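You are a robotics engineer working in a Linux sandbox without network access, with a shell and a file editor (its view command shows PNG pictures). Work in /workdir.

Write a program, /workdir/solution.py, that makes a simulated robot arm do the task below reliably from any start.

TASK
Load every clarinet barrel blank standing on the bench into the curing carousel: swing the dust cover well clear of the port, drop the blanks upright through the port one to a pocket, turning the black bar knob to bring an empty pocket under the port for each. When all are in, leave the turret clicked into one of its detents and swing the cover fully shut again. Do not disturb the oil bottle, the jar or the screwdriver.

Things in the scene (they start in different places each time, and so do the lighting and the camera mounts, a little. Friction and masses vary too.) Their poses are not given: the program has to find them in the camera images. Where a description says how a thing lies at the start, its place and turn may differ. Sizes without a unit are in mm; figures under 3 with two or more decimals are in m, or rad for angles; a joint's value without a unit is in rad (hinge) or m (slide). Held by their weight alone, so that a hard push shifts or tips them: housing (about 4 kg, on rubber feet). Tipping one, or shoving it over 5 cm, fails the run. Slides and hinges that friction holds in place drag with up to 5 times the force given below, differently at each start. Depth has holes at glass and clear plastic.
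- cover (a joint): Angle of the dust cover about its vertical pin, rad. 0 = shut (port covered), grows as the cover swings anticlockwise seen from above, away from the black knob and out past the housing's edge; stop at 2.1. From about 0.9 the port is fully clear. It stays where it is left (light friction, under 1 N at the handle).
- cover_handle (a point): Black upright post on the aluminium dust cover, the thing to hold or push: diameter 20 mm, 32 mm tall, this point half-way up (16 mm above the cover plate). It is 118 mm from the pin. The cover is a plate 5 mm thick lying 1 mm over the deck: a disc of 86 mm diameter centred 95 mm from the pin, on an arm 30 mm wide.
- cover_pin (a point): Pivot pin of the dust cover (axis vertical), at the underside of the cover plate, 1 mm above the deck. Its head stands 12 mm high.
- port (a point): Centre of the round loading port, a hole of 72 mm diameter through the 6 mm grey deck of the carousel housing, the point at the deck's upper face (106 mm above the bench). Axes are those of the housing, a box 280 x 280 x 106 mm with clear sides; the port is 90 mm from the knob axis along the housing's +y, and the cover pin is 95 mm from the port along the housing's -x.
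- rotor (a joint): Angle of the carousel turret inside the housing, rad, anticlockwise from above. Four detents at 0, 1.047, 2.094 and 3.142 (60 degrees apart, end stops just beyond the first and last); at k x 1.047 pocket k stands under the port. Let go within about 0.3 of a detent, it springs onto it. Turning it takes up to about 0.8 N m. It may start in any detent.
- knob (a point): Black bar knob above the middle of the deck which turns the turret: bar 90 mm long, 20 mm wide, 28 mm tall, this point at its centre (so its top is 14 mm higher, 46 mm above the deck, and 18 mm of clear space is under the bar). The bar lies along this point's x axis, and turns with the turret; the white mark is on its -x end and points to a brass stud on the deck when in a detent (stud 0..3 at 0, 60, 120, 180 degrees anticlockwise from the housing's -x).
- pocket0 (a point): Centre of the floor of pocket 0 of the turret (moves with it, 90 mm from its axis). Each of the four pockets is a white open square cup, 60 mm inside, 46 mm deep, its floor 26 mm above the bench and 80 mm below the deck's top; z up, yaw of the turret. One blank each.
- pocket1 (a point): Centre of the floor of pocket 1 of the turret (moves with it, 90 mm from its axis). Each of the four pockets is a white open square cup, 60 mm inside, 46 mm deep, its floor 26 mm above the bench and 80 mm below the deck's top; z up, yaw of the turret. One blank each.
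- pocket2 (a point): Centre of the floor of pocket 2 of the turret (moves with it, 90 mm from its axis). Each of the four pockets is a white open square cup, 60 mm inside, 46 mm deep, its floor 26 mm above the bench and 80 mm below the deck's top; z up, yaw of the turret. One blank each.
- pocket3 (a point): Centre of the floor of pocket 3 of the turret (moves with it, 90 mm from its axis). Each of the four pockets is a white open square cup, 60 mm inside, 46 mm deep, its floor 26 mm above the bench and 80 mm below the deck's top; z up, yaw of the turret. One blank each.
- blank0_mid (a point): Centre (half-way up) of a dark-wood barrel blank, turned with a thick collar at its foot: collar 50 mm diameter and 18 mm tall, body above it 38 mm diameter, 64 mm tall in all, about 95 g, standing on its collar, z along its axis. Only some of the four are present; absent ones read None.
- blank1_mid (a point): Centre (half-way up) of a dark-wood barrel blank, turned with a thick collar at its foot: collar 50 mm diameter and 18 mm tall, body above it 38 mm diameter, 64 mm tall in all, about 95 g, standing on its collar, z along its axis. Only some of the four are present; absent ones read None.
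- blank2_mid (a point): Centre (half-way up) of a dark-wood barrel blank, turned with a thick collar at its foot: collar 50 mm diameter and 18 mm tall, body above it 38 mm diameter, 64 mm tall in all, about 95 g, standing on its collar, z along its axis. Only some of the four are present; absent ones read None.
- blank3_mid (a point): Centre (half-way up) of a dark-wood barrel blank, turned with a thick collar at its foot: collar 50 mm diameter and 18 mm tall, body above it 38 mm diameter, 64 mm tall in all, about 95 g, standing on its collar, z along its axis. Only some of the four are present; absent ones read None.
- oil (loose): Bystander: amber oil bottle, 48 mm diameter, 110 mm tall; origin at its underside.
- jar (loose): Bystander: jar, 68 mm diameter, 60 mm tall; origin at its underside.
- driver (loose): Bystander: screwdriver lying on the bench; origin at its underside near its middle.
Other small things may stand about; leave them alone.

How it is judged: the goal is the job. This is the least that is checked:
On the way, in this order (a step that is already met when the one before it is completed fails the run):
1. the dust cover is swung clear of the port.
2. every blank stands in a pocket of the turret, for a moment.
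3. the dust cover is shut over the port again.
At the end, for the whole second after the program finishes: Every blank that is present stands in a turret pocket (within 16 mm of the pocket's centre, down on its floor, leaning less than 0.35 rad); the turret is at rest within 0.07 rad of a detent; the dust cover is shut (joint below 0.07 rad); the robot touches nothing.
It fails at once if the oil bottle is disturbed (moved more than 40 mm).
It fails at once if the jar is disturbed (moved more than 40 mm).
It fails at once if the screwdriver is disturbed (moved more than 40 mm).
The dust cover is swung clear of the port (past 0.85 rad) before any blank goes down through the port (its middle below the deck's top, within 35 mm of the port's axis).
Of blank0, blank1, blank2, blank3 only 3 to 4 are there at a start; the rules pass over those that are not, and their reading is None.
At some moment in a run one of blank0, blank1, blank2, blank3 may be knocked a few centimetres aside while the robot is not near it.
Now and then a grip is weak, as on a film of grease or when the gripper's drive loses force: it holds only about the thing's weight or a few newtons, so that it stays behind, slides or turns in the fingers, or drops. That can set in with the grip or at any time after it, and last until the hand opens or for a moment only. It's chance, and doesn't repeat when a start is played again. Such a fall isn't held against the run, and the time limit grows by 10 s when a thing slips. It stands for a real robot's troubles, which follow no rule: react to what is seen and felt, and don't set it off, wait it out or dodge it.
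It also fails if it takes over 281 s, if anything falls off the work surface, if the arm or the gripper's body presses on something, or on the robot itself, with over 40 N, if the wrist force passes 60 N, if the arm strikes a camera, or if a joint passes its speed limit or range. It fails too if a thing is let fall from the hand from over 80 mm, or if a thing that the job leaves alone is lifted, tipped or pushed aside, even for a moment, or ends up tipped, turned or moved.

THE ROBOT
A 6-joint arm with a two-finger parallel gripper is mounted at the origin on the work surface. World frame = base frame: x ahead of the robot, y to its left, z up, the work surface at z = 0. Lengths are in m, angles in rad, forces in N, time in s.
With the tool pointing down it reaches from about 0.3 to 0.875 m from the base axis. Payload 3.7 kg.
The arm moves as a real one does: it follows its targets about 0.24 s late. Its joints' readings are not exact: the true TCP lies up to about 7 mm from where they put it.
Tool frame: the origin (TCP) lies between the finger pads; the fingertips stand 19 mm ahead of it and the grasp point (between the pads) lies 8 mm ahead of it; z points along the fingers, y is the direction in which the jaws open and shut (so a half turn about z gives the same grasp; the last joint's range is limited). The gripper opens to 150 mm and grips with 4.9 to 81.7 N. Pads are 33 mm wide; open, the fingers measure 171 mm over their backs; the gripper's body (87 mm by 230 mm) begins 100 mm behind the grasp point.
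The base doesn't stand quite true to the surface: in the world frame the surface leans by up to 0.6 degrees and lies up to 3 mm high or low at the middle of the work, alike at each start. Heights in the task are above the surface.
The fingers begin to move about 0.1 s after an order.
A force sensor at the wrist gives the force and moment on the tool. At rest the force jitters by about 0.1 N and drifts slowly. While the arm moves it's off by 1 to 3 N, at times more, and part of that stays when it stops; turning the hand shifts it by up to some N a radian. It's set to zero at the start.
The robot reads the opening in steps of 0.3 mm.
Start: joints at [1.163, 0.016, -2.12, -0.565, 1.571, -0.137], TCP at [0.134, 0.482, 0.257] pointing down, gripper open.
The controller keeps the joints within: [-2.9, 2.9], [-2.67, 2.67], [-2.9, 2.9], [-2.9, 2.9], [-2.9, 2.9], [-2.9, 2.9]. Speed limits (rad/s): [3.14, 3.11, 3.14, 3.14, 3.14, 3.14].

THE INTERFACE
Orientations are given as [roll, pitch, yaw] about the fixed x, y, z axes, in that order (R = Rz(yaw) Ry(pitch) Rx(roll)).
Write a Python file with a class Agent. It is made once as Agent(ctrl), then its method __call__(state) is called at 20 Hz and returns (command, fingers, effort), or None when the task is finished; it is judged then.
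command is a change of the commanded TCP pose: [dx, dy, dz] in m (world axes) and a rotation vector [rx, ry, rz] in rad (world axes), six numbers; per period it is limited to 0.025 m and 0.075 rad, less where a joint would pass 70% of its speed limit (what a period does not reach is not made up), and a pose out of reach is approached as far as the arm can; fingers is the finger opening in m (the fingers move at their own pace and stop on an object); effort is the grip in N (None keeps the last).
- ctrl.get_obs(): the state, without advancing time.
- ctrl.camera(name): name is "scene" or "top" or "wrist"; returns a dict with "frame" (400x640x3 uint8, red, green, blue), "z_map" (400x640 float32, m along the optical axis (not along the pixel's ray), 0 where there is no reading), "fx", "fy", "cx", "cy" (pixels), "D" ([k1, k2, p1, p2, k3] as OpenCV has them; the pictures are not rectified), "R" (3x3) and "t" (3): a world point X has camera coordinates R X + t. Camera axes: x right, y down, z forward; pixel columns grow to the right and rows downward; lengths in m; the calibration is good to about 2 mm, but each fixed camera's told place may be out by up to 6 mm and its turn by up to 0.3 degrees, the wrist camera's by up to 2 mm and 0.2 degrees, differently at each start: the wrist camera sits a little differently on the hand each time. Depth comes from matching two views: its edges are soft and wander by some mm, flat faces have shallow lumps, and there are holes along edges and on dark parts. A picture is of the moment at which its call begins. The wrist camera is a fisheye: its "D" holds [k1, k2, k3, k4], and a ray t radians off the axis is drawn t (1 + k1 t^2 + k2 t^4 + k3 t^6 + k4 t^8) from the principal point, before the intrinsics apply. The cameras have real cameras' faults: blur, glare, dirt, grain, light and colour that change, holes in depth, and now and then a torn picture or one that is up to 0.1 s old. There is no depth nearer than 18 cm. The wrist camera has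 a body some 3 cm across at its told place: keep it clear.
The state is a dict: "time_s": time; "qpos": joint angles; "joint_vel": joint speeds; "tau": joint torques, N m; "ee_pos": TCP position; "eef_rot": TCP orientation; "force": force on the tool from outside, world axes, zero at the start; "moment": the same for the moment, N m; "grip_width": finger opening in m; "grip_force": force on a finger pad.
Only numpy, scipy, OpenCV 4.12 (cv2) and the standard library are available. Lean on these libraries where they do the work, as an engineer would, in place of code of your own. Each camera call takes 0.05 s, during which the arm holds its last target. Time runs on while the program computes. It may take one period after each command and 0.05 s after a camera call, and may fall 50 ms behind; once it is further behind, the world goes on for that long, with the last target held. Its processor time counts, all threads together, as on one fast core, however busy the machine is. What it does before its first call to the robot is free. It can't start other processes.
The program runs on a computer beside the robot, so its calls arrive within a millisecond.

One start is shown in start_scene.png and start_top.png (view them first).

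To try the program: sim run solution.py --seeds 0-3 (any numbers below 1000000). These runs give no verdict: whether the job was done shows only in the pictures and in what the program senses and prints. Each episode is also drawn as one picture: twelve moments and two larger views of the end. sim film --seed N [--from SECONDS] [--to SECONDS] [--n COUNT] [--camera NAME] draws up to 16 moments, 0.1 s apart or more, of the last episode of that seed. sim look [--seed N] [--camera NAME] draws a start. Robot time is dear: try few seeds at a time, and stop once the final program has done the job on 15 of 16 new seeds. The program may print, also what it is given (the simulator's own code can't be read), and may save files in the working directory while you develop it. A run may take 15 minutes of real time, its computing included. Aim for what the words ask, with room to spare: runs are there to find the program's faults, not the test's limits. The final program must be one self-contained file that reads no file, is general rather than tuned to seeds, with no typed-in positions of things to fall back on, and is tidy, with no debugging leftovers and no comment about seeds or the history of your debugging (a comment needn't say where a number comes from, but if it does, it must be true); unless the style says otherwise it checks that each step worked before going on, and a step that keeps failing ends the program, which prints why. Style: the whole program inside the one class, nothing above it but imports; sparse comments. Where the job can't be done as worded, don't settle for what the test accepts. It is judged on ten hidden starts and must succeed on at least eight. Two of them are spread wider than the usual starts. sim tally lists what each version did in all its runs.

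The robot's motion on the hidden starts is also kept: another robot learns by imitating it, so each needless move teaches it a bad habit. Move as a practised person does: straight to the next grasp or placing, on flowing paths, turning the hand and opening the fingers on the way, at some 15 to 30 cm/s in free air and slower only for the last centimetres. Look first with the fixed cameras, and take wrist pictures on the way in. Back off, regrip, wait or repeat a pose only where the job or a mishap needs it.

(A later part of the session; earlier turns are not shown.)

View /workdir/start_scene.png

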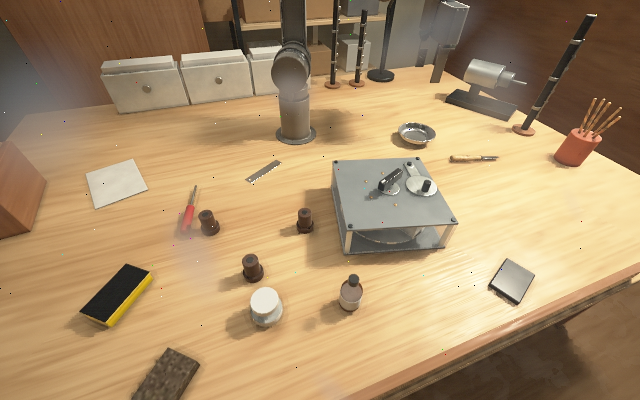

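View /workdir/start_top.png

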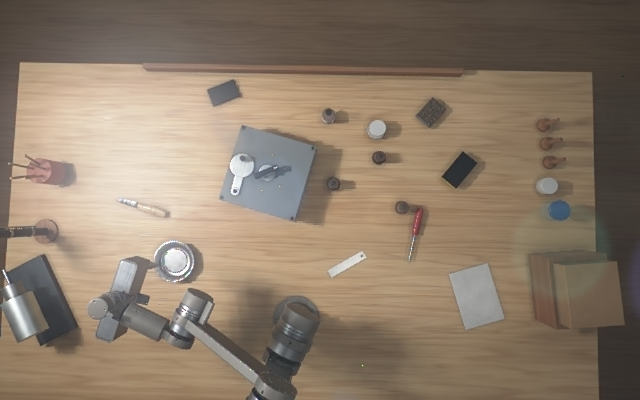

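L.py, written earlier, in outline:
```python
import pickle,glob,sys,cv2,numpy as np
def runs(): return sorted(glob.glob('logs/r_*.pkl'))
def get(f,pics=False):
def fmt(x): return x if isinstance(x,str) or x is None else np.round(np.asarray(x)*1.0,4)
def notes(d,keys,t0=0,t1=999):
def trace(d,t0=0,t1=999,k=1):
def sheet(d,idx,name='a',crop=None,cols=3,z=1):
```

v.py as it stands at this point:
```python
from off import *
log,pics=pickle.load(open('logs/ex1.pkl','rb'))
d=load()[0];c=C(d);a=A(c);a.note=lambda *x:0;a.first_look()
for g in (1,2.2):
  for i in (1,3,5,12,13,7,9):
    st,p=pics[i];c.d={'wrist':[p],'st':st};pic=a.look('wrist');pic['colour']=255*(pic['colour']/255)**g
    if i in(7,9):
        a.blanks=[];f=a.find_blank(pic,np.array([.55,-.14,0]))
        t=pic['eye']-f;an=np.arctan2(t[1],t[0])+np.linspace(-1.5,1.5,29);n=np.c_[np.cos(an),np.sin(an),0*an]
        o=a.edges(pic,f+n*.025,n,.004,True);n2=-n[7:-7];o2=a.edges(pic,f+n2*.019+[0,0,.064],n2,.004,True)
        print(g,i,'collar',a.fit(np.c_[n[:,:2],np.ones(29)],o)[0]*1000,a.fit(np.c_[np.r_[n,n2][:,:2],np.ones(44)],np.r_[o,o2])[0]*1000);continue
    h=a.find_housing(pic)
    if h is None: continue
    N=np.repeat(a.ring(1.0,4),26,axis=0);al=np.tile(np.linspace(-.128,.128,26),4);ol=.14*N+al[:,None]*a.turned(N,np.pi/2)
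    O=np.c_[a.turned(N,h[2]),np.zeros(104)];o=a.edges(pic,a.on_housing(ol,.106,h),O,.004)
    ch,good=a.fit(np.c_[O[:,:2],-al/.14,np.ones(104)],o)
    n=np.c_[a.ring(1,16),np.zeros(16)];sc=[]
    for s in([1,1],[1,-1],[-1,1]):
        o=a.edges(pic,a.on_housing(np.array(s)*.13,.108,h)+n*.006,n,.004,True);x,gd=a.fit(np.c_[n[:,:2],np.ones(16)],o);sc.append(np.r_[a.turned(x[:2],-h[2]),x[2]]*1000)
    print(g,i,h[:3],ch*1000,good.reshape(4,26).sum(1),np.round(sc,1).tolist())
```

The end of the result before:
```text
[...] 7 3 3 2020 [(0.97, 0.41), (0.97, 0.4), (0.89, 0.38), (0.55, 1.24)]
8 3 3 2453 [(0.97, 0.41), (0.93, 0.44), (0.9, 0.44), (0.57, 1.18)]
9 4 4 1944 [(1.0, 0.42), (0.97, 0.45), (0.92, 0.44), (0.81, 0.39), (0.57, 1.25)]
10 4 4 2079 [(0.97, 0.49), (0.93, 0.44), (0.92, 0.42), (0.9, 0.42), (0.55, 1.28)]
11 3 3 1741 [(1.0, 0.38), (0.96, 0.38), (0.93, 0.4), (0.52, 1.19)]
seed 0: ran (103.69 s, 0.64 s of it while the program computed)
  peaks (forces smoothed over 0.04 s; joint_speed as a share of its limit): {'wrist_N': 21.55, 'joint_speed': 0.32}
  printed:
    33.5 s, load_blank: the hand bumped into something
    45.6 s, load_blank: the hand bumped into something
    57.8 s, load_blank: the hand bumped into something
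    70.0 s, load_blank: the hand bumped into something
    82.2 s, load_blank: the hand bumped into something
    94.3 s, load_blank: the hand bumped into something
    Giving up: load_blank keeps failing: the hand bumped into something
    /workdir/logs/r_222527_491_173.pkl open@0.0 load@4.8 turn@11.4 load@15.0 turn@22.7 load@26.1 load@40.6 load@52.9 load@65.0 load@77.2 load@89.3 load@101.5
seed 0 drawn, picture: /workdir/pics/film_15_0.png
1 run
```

```bash
cd /workdir; cat > v.py <<'E'
from L import *
d=get(runs()[-1],True)
for e in d['ev']: print(*map(fmt,e))
trace(d,32.3,34)
notes(d,('held','housing','bar'),9,11.5);print();notes(d,('held','housing','bar'),20,22.7);print();notes(d,('held','housing','bar'),30.5,33.6)
T=np.array([p[1]['time_s'] for p in d['pics']]);W=[i for i,p in enumerate(d['pics']) if p[0]=='wrist']
sheet(d,[min(W,key=lambda i:abs(T[i]-t)) for t in(5.2,10.2,10.8,11.8,15.3,22.2,23.1,26.5,32.5,33.0,33.3,34.2)],crop=(100,300,200,460),z=2.4)
d['log']=[l for l in d['log'] if l['st']['time_s']<41];plot(d)
E
python3 v.py
```

View /workdir/pics/a.png

View /workdir/pics/b.png

```text
0.0 open_cover 3.0 0.0 None [ 0.4914  0.1736  0.1132  0.0061 -0.0097 -0.0011]
4.75 load_blank 3.0 1.3 0.9696 [ 0.4929  0.1737  0.1326  0.0002 -0.0129  0.0006]
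11.4 turn_turret 2.0 1.2838 0.981 [ 0.4928  0.1731  0.1352  0.0015 -0.013  -0.0001]
15.0 load_blank 2.0 1.2856 2.0944 [ 0.4932  0.1721  0.1332  0.0012 -0.0136 -0.0011]
22.7 turn_turret 1.0 1.2954 2.092 [ 0.4923  0.1743  0.1345  0.0011 -0.0081  0.0013]
26.05 load_blank 1.0 1.2954 3.1416 [ 0.4926  0.1728  0.1337  0.0007 -0.0077  0.0014]
40.65 load_blank 1.0 1.2841 3.1661 [ 0.493   0.173   0.1342  0.0015 -0.0131 -0.0011]
52.85 load_blank 1.0 1.2846 3.1306 [ 0.4929  0.1729  0.1338  0.0016 -0.013  -0.0011]
65.0 load_blank 1.0 1.2842 3.1022 [ 0.493   0.1731  0.1347  0.0016 -0.0131 -0.001 ]
77.15 load_blank 1.0 1.2846 3.1165 [ 0.493   0.1732  0.1345  0.0016 -0.0133 -0.0011]
89.35 load_blank 1.0 1.2826 3.1178 [ 0.493   0.1732  0.1346  0.0016 -0.0131 -0.0011]
101.5 load_blank 1.0 1.2855 3.1011 [ 0.4929  0.1731  0.1345  0.0016 -0.0133 -0.0011]
32.30 [0.491 0.163 0.229 1.215 0.   ] [  8.9 -51.    0.1] [ 1.8  0.2 -2.2] 0.0 w 37.5/26 f 15
32.35 [0.488 0.183 0.228 1.237 0.   ] [  9.3 -58.2   2.3] [-0.  -1.4 -2.3] -0.0 w 37.5/26 f 15
32.45 [0.485 0.202 0.226 1.26  0.   ] [  8.3 -51.8   6.1] [-0.6  1.1  0.5] 0.0 w 37.5/26 f 15
32.50 [0.483 0.221 0.222 1.282 0.   ] [  9.  -58.6  10.1] [1.2 2.3 0.9] 0.0 w 37.5/26 f 15
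32.60 [0.481 0.24  0.216 1.303 0.   ] [  7.5 -51.   14.7] [-0.1 -0.7  0.1] 0.0 w 37.5/26 f 15
32.65 [0.479 0.255 0.205 1.321 0.   ] [  7.4 -53.7  23.6] [ 0.6 -1.1 -0.7] -0.0 w 37.5/26 f 15
32.75 [0.478 0.264 0.192 1.331 0.   ] [  5.6 -36.7  31.2] [1.2 1.  1.3] 0.01 w 37.5/26 f 15
32.80 [0.478 0.265 0.176 1.334 0.   ] [  4.2 -25.8  42.7] [-0.3  0.3  0.3] 0.0 w 37.5/26 f 15
32.90 [0.478 0.264 0.158 1.334 0.   ] [ 3.1 -5.6 47.7] [ 1.8  0.7 -0.2] 0.0 w 37.5/26 f 15
32.95 [0.478 0.266 0.144 1.334 0.   ] [ 2.1 -1.1 53.1] [ 0.2  1.7 -1. ] 0.0 w 37.5/26 f 15
33.05 [0.478 0.266 0.136 1.334 0.   ] [ 2.2  1.7 38.6] [ 1.1  0.6 -0.6] -0.0 w 37.5/26 f 15
33.10 [0.478 0.267 0.131 1.334 0.   ] [ 1.3  0.9 31.7] [ 0.1  1.5 -0.6] -0.0 w 37.5/26 f 15
33.15 [0.478 0.267 0.127 1.334 0.   ] [ 0.4  0.4 24.5] [ 2.1  0.9 -2.5] -0.0 w 37.5/26 f 15
33.20 [0.478 0.267 0.123 1.334 0.   ] [ 0.1  0.2 18.8] [ 1.2  0.9 -2. ] -0.0 w 37.5/26 f 15
33.25 [0.478 0.267 0.12  1.334 0.   ] [ 0.   0.1 15.4] [ 1.8  0.7 -1.9] -0.01 w 37.5/26 f 15
33.30 [0.478 0.267 0.116 1.334 0.   ] [ 0.1  0.1 13.7] [ 0.5  0.9 -1.2] -0.0 w 37.5/26 f 15
33.35 [0.478 0.267 0.114 1.334 0.   ] [ 0.3  0.2 12. ] [ 1.2 -0.7 -0.6] -0.0 w 37.5/26 f 15
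33.40 [0.478 0.267 0.113 1.334 0.   ] [ 0.7  0.4 10.5] [-0.4  0.5 -0.4] -0.01 w 37.5/26 f 15
33.45 [ 0.48   0.267  0.122  1.333 -0.003] [-0.1 -0.  -1.2] [-2.9 -5.9 18.7] 0.06 w 37.5/26 f 15
33.50 [ 0.48   0.267  0.124  1.333 -0.003] [ 1.9 -0.2 -4.3] [-0.9 -6.9 21. ] 0.01 w 37.5/26 f 15
33.55 [ 0.48   0.267  0.129  1.333 -0.003] [ 2.8  0.  -9. ] [ 0.2 -8.2 21.5] -0.01 w 37.5/26 f 15
33.60 [ 0.48   0.267  0.135  1.333 -0.003] [  2.4   0.2 -14.8] [ 3.2 -3.6  9. ] -0.05 w 37.5/26 f 15
33.65 [ 0.48   0.267  0.141  1.333 -0.003] [  0.5   0.7 -20.5] [1.4 0.7 0.1] -0.01 w 37.5/26 f 15
33.70 [ 0.48   0.267  0.146  1.333 -0.003] [ -1.1   0.3 -23. ] [-0.   0.4 -1.8] -0.0 w 37.5/26 f 15
33.75 [ 0.48   0.267  0.149  1.333 -0.003] [ -1.5   0.1 -21. ] [ 0.4 -0.5 -3.1] -0.0 w 37.5/26 f 15
33.80 [ 0.48   0.267  0.15   1.333 -0.003] [ -0.9   0.4 -15.3] [ 1.6 -0.9  0.2] -0.0 w 37.5/26 f 15
33.85 [ 0.48   0.267  0.151  1.333 -0.003] [ 0.   0.8 -8.6] [ 1.9 -1.3  0.7] -0.0 w 37.5/26 f 15
33.90 [ 0.48   0.267  0.152  1.333 -0.003] [ 0.7  1.1 -4.7] [ 0.9 -0.4  0.9] 0.0 w 37.5/26 f 15
33.95 [ 0.48   0.267  0.154  1.333 -0.003] [ 1.   1.3 -3.5] [ 0.3 -0.   1.1] -0.0 w 37.5/26 f 15
34.00 [ 0.48   0.267  0.159  1.333 -0.003] [ 0.6  1.1 -6.7] [ 0.3 -0.2  0.2] 0.0 w 37.5/26 f 15
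40 9.0 housing [ 0.491   0.1756  0.138   0.003  -0.0099  0.0016] [25. 10. 13.  0.]
40 9.0 bar 1.0185 -0.0018 -0.0403 5.0
40 9.0 held [-0.0021 -0.0017]
41 9.15 housing [ 0.4912  0.1751  0.1342  0.0028 -0.0104  0.0014] [25. 10. 18.  0.]
41 9.15 bar 1.0053 -0.0012 0.0065 5.0
41 9.15 held [-0.0023 -0.0019]
42 9.3 housing [ 0.492   0.1706  0.1347  0.0026 -0.0105  0.0011] [25.  3. 19. 22.]
42 9.3 bar 0.9838 -0.001 -0.0144 13.0
42 9.3 held [-0.0026 -0.002 ]
43 9.45 housing [ 0.4923  0.1717  0.1339  0.0024 -0.011   0.0009] [24.  7. 19.  9.]
43 9.45 bar 0.9634 -0.0012 0.0133 10.0
43 9.45 held [-0.0012 -0.0012]
44 9.6 housing [ 0.4924  0.1718  0.135   0.0022 -0.0116  0.0007] [24. 13. 18. 11.]
44 9.6 bar 0.9471 -0.0013 0.0308 17.0
44 9.6 held [-0.0011 -0.0008]
45 9.75 housing [ 0.4925  0.1721  0.1345  0.002  -0.012   0.0002] [25. 18. 17.  9.]
45 9.75 bar 0.9655 -0.0009 0.0195 17.0
45 9.75 held [-0.001  -0.0004]
46 9.9 housing [ 0.4926  0.1726  0.1353  0.0018 -0.0127  0.0002] [23. 20. 15.  3.]
46 9.9 bar 0.9553 -0.0009 0.0257 13.0
46 9.9 held [-0.0038 -0.0023]
47 10.05 housing [ 0.4928  0.1731  0.1352  0.0015 -0.013  -0.0001] [24. 20. 13.  2.]
47 10.05 bar 0.9651 0.0016 -0.0571 11.0
47 10.05 held [-0.0052 -0.0032]
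48 10.2 housing [ 0.493   0.1732  0.1352  0.0013 -0.0134 -0.0004] [22. 20. 10.  2.]
48 10.2 held [-0.0006 -0.0018]
49 10.35 housing [ 0.4929  0.1754  0.1338  0.0013 -0.014  -0.0012] [22. 13.  8.  0.]
49 10.35 held [-0.0012 -0.0007]
50 10.5 housing [ 0.4933  0.1744  0.1344  0.0011 -0.0139 -0.0013] [24.  0.  6.  1.]
50 10.5 held None
51 10.65 housing [ 0.493   0.1772  0.1365  0.0009 -0.0139 -0.0013] [24.  0.  3.  0.]
51 10.65 held [-0.0054 -0.0028]
52 11.45 housing [ 0.4939  0.1733  0.1345  0.0005 -0.0136 -0.0009] [19.  0.  0.  0.]

90 20.1 held [-0.0004 -0.0004]
91 20.25 housing [ 0.491   0.1661  0.1362  0.0038 -0.0072  0.0033] [24.  1.  0.  0.]
91 20.25 held [-0.0004 -0.0004]
92 20.4 housing [ 0.491   0.1686  0.1385  0.0036 -0.0074  0.0033] [24.  3.  0.  0.]
92 20.4 held [-0.0003 -0.0004]
93 20.55 housing [ 0.4911  0.1698  0.1371  0.0031 -0.0074  0.0029] [24.  4.  0.  0.]
93 20.55 held [-0.0001 -0.0003]
94 20.7 housing [ 0.4913  0.1713  0.1341  0.0029 -0.0078  0.0027] [24.  3.  0.  0.]
94 20.7 held [-0.0001 -0.0004]
95 20.85 housing [ 0.4914  0.1719  0.1331  0.0025 -0.0081  0.0023] [22.  5.  1.  0.]
95 20.85 held [-0.0003 -0.0006]
96 21.0 housing [ 0.4915  0.1731  0.1343  0.0023 -0.0083  0.0022] [21.  1.  0. 21.]
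96 21.0 bar -1.0816 -0.001 0.0042 11.0
96 21.0 held [-0.0004 -0.0005]
97 21.15 housing [ 0.4916  0.1736  0.1336  0.0019 -0.0082  0.0016] [22.  4.  4. 24.]
97 21.15 bar -1.0401 -0.0004 -0.0083 32.0
97 21.15 held [-0.0004 -0.0005]
98 21.3 housing [ 0.4919  0.1738  0.1343  0.0017 -0.0083  0.0018] [22. 10.  8. 24.]
98 21.3 bar -1.0382 -0.0002 -0.007 16.0
98 21.3 held [-0.0003 -0.0004]
99 21.45 housing [ 0.4921  0.1738  0.1351  0.0014 -0.0081  0.0013] [24. 13. 13. 15.]
99 21.45 bar -0.9889 -0.0006 0.0109 10.0
99 21.45 held [-0.0002 -0.0005]
100 21.6 housing [ 0.4923  0.1743  0.1348  0.0011 -0.0082  0.0014] [22. 10. 17. 21.]
100 21.6 bar -1.0458 0.0013 -0.0035 17.0
100 21.6 held [-0.0004 -0.0003]
101 21.75 housing [ 0.4924  0.1747  0.1345  0.0009 -0.0081  0.0013] [23.  6. 21. 24.]
101 21.75 bar -1.0509 0.0012 0.0013 17.0
101 21.75 held [-0.0002 -0.0004]
102 21.9 housing [ 0.4926  0.1745  0.1337  0.0008 -0.008   0.0012] [23. 11. 22. 24.]
102 21.9 bar -1.0467 0.0012 -0.0039 17.0
102 21.9 held [-0.0013 -0.0016]

136 30.55 held [-0.0011 -0.0005]
137 30.7 held [-0.001  -0.0005]
138 30.85 held [-0.001  -0.0004]
139 31.0 held [-0.0011 -0.0006]
140 31.15 housing [ 0.4905  0.1762  0.1386  0.0035 -0.0102  0.0007] [ 1.  6. 24.  0.]
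140 31.15 held [-0.0011 -0.0007]
141 31.3 housing [ 0.4911  0.176   0.1428  0.0033 -0.0104  0.0006] [ 0.  2. 20.  0.]
141 31.3 held [-0.0012 -0.0007]
142 31.45 housing [ 0.4909  0.1765  0.1365  0.003  -0.0109  0.    ] [ 9.  7. 26.  0.]
142 31.45 bar -0.0069 0.0042 0.0131 1.0
142 31.45 held [-0.0011 -0.0006]
143 31.6 housing [ 0.4911  0.1762  0.1355  0.0028 -0.0111 -0.0004] [12.  9. 24.  0.]
143 31.6 bar -0.017 0.0015 -0.1122 4.0
143 31.6 held [-0.004  -0.0024]
144 31.75 housing [ 0.4922  0.1706  0.1347  0.0026 -0.0115 -0.0006] [16.  0. 24. 23.]
144 31.75 bar -0.0133 -0.0009 0.0231 7.0
144 31.75 held [-0.0045 -0.0023]
145 31.9 housing [ 0.4924  0.1708  0.1339  0.0023 -0.0117 -0.0006] [20.  0. 24. 23.]
145 31.9 bar 0.0049 -0.0008 0.0214 13.0
145 31.9 held [-0.0047 -0.0023]
146 32.05 housing [ 0.4923  0.1722  0.1345  0.0022 -0.012  -0.0008] [23. 14. 24.  6.]
146 32.05 bar -0.0012 -0.0016 0.0311 14.0
146 32.05 held [-0.0013 -0.0012]
147 32.2 housing [ 0.4924  0.1726  0.1336  0.0021 -0.0122 -0.0006] [23. 20. 23.  1.]
147 32.2 bar -0.0096 -0.0015 0.0341 13.0
147 32.2 held None
148 32.35 housing [ 0.4927  0.1727  0.1342  0.0018 -0.0129 -0.0011] [25. 21. 21.  3.]
148 32.35 bar -0.0057 -0.0005 0.0124 11.0
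148 32.35 held [-0.0049 -0.0024]
149 32.5 housing [ 0.493   0.173   0.1351  0.0015 -0.0131 -0.0011] [24. 20. 18.  1.]
149 32.5 bar 0.0078 0.0026 -0.0754 6.0
149 32.5 held [-0.005  -0.0018]
150 32.65 housing [ 0.4931  0.1732  0.1341  0.0014 -0.0137 -0.0016] [25. 20. 13.  1.]
150 32.65 held [-0.0014 -0.001 ]
151 32.8 housing [ 0.4932  0.1753  0.1354  0.0012 -0.0138 -0.0022] [24. 13. 11.  0.]
151 32.8 held [-0.0015 -0.001 ]
152 32.95 housing [ 0.4933  0.1771  0.1374  0.0011 -0.014  -0.0025] [19.  0.  7.  0.]
152 32.95 held [-0.005  -0.0024]
```

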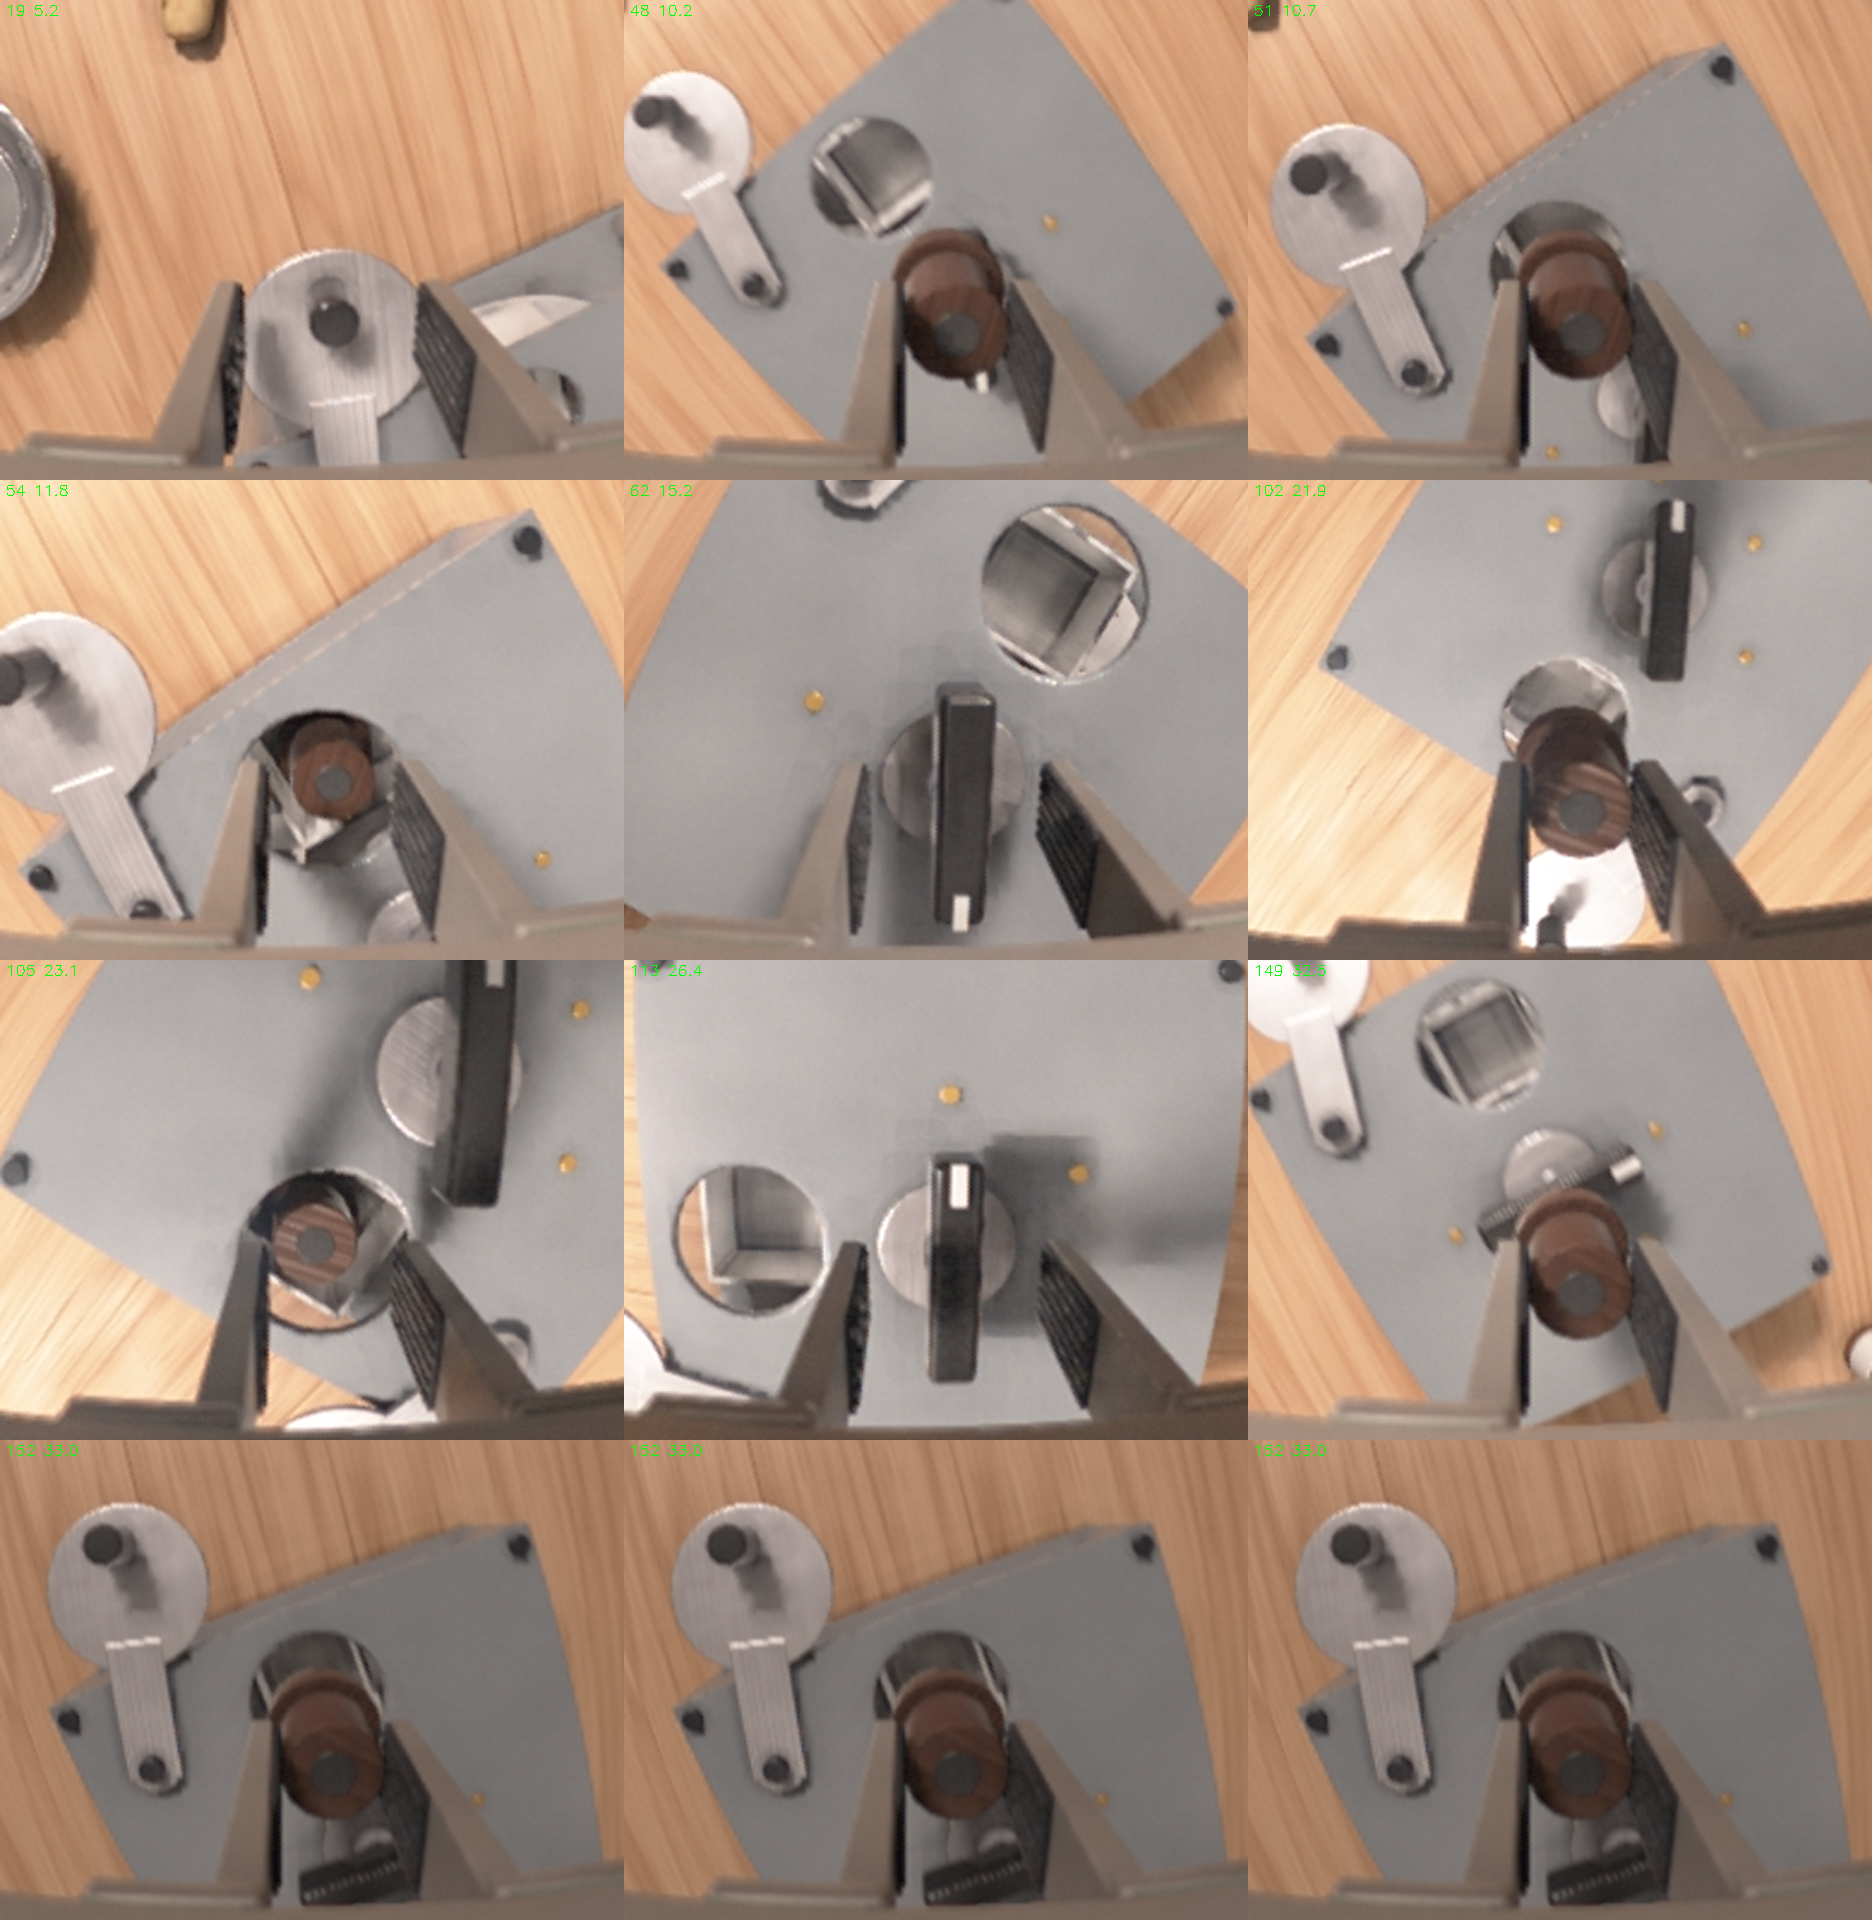

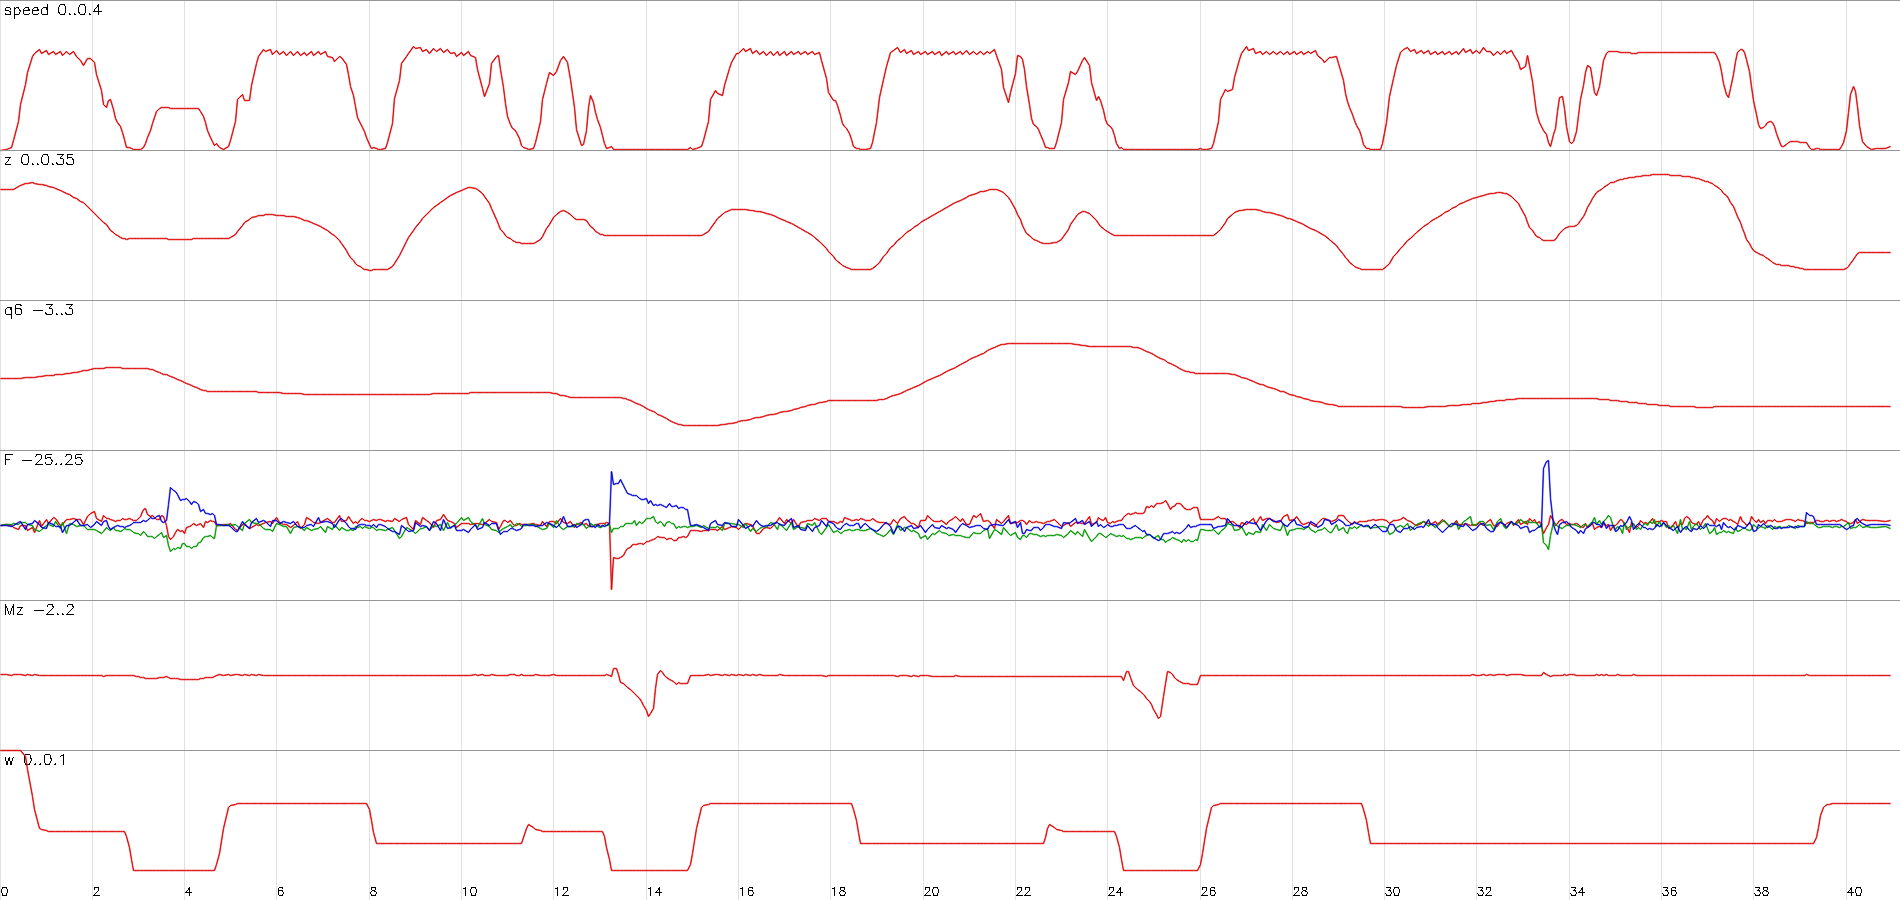

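```bash
cd /workdir; cat > v.py <<'E'
from L import *
d=get(runs()[-1])
notes(d,('housing','bar','port','proud'),11.4,13.2);print()
notes(d,('blank',),0,30);print()
notes(d,('cover',),0,12);print()
notes(d,('bar',),0,8)
trace(d,3.4,3.9);trace(d,13.1,13.6)
E
python3 v.py
```

```text
52 11.45 housing [ 0.4939  0.1733  0.1345  0.0005 -0.0136 -0.0009] [19.  0.  0.  0.]
53 11.6 housing [ 0.4929  0.1812  0.1345  0.0005 -0.0138 -0.0011] [20.  0.  0.  0.]
54 11.75 housing [ 0.4931  0.1772  0.1324  0.0006 -0.0138 -0.0012] [20.  0.  0.  0.]
55 11.9 housing [ 0.4929  0.1772  0.1313  0.0008 -0.0137 -0.0012] [22.  0.  1.  0.]
56 12.05 housing [ 0.4932  0.1759  0.132   0.0009 -0.0136 -0.0011] [25. 12.  4.  0.]
56 12.05 port [0.     0.8611 0.    ]
56 12.05 proud 4.0
57 12.2 housing [ 0.4935  0.1721  0.1329  0.0011 -0.0136 -0.0011] [24. 20.  8.  2.]
57 12.2 bar 1.0933 0.0 0.0 0.0
57 12.2 port [0. 1. 0.]
57 12.2 proud 0.0
58 12.35 housing [ 0.4932  0.1719  0.1341  0.0012 -0.0132 -0.0006] [24. 20. 11.  5.]
58 12.35 bar 0.9975 0.0009 -0.0291 33.0
58 12.35 port [0.     0.9722 0.    ]
58 12.35 proud 0.0
59 12.5 housing [ 0.4933  0.1721  0.1332  0.0012 -0.013  -0.0005] [24. 22. 11.  5.]
59 12.5 bar 0.9964 0.0007 -0.0263 33.0
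59 12.5 port [0.     0.9444 0.    ]
59 12.5 proud 0.0

30 6.8 blank [ 0.548  -0.1373  0.0014] 1.0 [ 0.5474 -0.1411  0.0014]
31 6.95 blank [ 0.5508 -0.137   0.0015] 1.0 [ 0.5474 -0.1414  0.0015]
32 7.1 blank [ 0.555  -0.1405  0.0017] 1.0 [ 0.5472 -0.1417  0.0017]
33 7.25 blank [ 0.5568 -0.1333  0.0018] 1.0 None
34 7.4 blank [ 0.5481 -0.1387  0.0021] 1.0 [ 0.5473 -0.1422  0.0021]
75 17.2 blank [ 0.4132 -0.4016  0.0037] 0.0 None
76 17.35 blank [ 0.4132 -0.4016  0.0038] 0.0 None
77 17.5 blank [ 0.4132 -0.4016  0.0037] 0.0 [ 0.4154 -0.3959  0.0037]
78 17.65 blank [ 0.4132 -0.4016  0.0039] 0.0 [ 0.4156 -0.3957  0.0039]
79 17.8 blank [ 0.4169 -0.3919  0.004 ] 1.0 [ 0.4149 -0.3967  0.004 ]
80 17.95 blank [ 0.4167 -0.395   0.004 ] 1.0 [ 0.4148 -0.3969  0.004 ]
125 28.25 blank [ 0.5715 -0.4207  0.0021] 1.0 [ 0.5701 -0.4249  0.0021]
126 28.4 blank [ 0.5705 -0.4208  0.0023] 1.0 [ 0.5699 -0.4249  0.0023]
127 28.55 blank [ 0.5747 -0.4224  0.0024] 1.0 [ 0.5699 -0.4253  0.0024]
128 28.7 blank [ 0.5699 -0.4249  0.0026] 0.0 [ 0.5695 -0.4253  0.0026]
129 28.85 blank [ 0.5699 -0.4253  0.0028] 0.0 [ 0.5696 -0.4258  0.0028]
130 29.0 blank [ 0.5711 -0.4241  0.0028] 1.0 [ 0.5698 -0.4269  0.0028]

10 1.35 cover 0.148 0.9444 0.1335 0.1173 12.0
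11 1.5 cover 0.144 0.8333 0.1359 0.1175 12.0
12 1.65 cover 0.144 1.0 0.1343 0.1176 13.0
13 1.8 cover 0.136 1.0 0.1286 0.1189 14.0
14 1.95 cover 0.136 1.0 0.1269 0.1195 14.0
15 2.1 cover 0.136 0.9444 0.1262 0.1197 12.0
24 5.9 cover 1.3 0.7778 1.2737 0.1153 6.0
25 6.05 cover 1.3 0.8889 1.276 0.1149 11.0
26 6.2 cover 1.292 0.8889 1.2783 0.1147 10.0
27 6.35 cover 1.288 1.0 1.2802 0.115 10.0
28 6.5 cover 1.284 0.8333 1.2716 0.1138 8.0
29 6.65 cover 1.296 0.7778 1.2853 0.1147 6.0
30 6.8 cover 1.279 0.4444 1.2779 0.1138 8.0
31 6.95 cover 1.2914 0.4444 1.2706 0.1131 5.0
32 7.1 cover 1.292 0.6111 1.2888 0.118 0.0
40 9.0 cover 1.2632 0.5 1.2654 0.1204 2.0
41 9.15 cover 1.276 0.5556 1.2875 0.1126 3.0
42 9.3 cover 1.28 0.8889 1.2837 0.1158 13.0
43 9.45 cover 1.276 0.7778 1.2838 0.1148 13.0
44 9.6 cover 1.288 0.8333 1.2862 0.1158 13.0
45 9.75 cover 1.28 0.7778 1.2835 0.1162 12.0
46 9.9 cover 1.28 0.8333 1.2838 0.1159 12.0
47 10.05 cover 1.292 0.8333 1.2871 0.116 11.0
48 10.2 cover 1.296 0.8889 1.2788 0.1154 11.0
49 10.35 cover 1.284 0.6111 1.2734 0.1144 14.0

10 1.35 bar 0.9726 0.0028 -0.0044 15.0
11 1.5 bar 0.9663 0.0024 0.003 14.0
12 1.65 bar 0.9903 0.0018 -0.0169 15.0
13 1.8 bar 1.0 0.0015 -0.0323 17.0
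14 1.95 bar 0.9763 0.0012 -0.0067 17.0
15 2.1 bar 0.9826 0.0001 -0.0038 32.0
24 5.9 bar 1.0152 0.0016 -0.0595 4.0
25 6.05 bar 1.0421 0.0011 -0.0563 7.0
26 6.2 bar 1.0109 0.0008 -0.0397 12.0
27 6.35 bar 0.987 0.0002 -0.0213 34.0
28 6.5 bar 0.9818 -0.0013 -0.0144 16.0
29 6.65 bar 0.9939 -0.0019 -0.0234 14.0
30 6.8 bar 0.9855 -0.0005 -0.0039 9.0
31 6.95 bar 0.9527 -0.0027 -0.0474 9.0
32 7.1 bar 1.0732 -0.0015 -0.0922 5.0
3.40 [0.485 0.315 0.122 0.438 0.   ] [ 10.2 -17.1   1. ] [ 2.  -3.9  2.8] -0.09 w 19.7/8 f 8
3.45 [0.482 0.32  0.122 0.486 0.   ] [ 11.  -16.7   1. ] [ 1.9 -3.   3.3] -0.07 w 19.7/8 f 8
3.50 [0.479 0.324 0.122 0.533 0.   ] [ 11.8 -16.2   0.9] [ 3.1 -2.5  1. ] -0.07 w 19.7/8 f 8
3.55 [0.475 0.329 0.123 0.581 0.   ] [ 12.5 -15.6   0.8] [ 3.  -4.2  0.9] -0.06 w 19.7/8 f 8
3.60 [0.471 0.333 0.123 0.628 0.   ] [ 13.2 -15.    0.8] [-0.  -3.4  1.5] -0.05 w 19.7/8 f 8
3.65 [0.467 0.337 0.123 0.676 0.   ] [ 14.  -14.3   0.6] [-4.  -6.9  6.7] -0.07 w 19.7/8 f 8
3.70 [0.463 0.34  0.123 0.723 0.   ] [ 14.8 -13.6   0.4] [-4.8 -8.9 12.4] -0.09 w 19.7/8 f 8
3.75 [0.459 0.344 0.123 0.771 0.   ] [ 15.4 -13.    0.3] [-3.9 -7.8 11.6] -0.09 w 19.7/8 f 8
3.80 [0.454 0.347 0.123 0.818 0.   ] [ 16.1 -12.3   0.3] [-2.5 -8.1 11.2] -0.1 w 19.7/8 f 8
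3.85 [0.45  0.35  0.123 0.866 0.   ] [ 16.6 -11.6   0.3] [-1.4 -7.5 10.2] -0.1 w 19.7/8 f 8
3.90 [0.445 0.353 0.123 0.913 0.   ] [ 17.2 -10.9   0.2] [-2.  -8.   8.2] -0.11 w 19.7/8 f 8
13.10 [0.494 0.172 0.131 1.116 0.   ] [-0.   1.2  0.9] [ 0.5  0.3 -0.5] -0.01 w 42.0/8 f 0
13.15 [0.494 0.172 0.131 1.116 0.   ] [0.2 1.  0.9] [ 0.7 -0.3 -0.1] 0.0 w 35.2/8 f 0
13.20 [0.494 0.172 0.131 1.116 0.   ] [0.5 0.9 1.1] [0.4 0.1 0.4] -0.0 w 26.8/8 f 0
13.25 [0.494 0.172 0.131 1.116 0.   ] [0.1 1.2 1. ] [-21.5  -2.6  17.7] -0.03 w 19.7/8 f 60
13.30 [0.493 0.172 0.131 1.127 0.   ] [0.1 1.2 1. ] [-11.   -1.3  13.7] 0.17 w 19.7/8 f 60
13.35 [0.493 0.172 0.131 1.138 0.   ] [0.2 1.2 1. ] [-11.1  -1.2  13.8] 0.17 w 19.7/8 f 60
13.40 [0.493 0.172 0.131 1.157 0.   ] [0.3 1.2 1. ] [-11.2  -1.1  13.8] 0.01 w 19.7/8 f 60
13.45 [0.493 0.172 0.131 1.187 0.   ] [0.4 1.2 1. ] [-11.   -0.4  15. ] -0.19 w 19.7/8 f 60
13.50 [0.493 0.172 0.131 1.226 0.   ] [0.4 1.2 1. ] [-10.3  -0.4  13.3] -0.23 w 19.7/8 f 60
13.55 [0.493 0.172 0.131 1.272 0.   ] [0.5 1.2 1. ] [-8.8  0.4 11.9] -0.27 w 19.7/8 f 60
13.60 [0.493 0.172 0.131 1.319 0.   ] [0.5 1.2 1.1] [-7.9  0.3 10.4] -0.33 w 19.7/8 f 60
```

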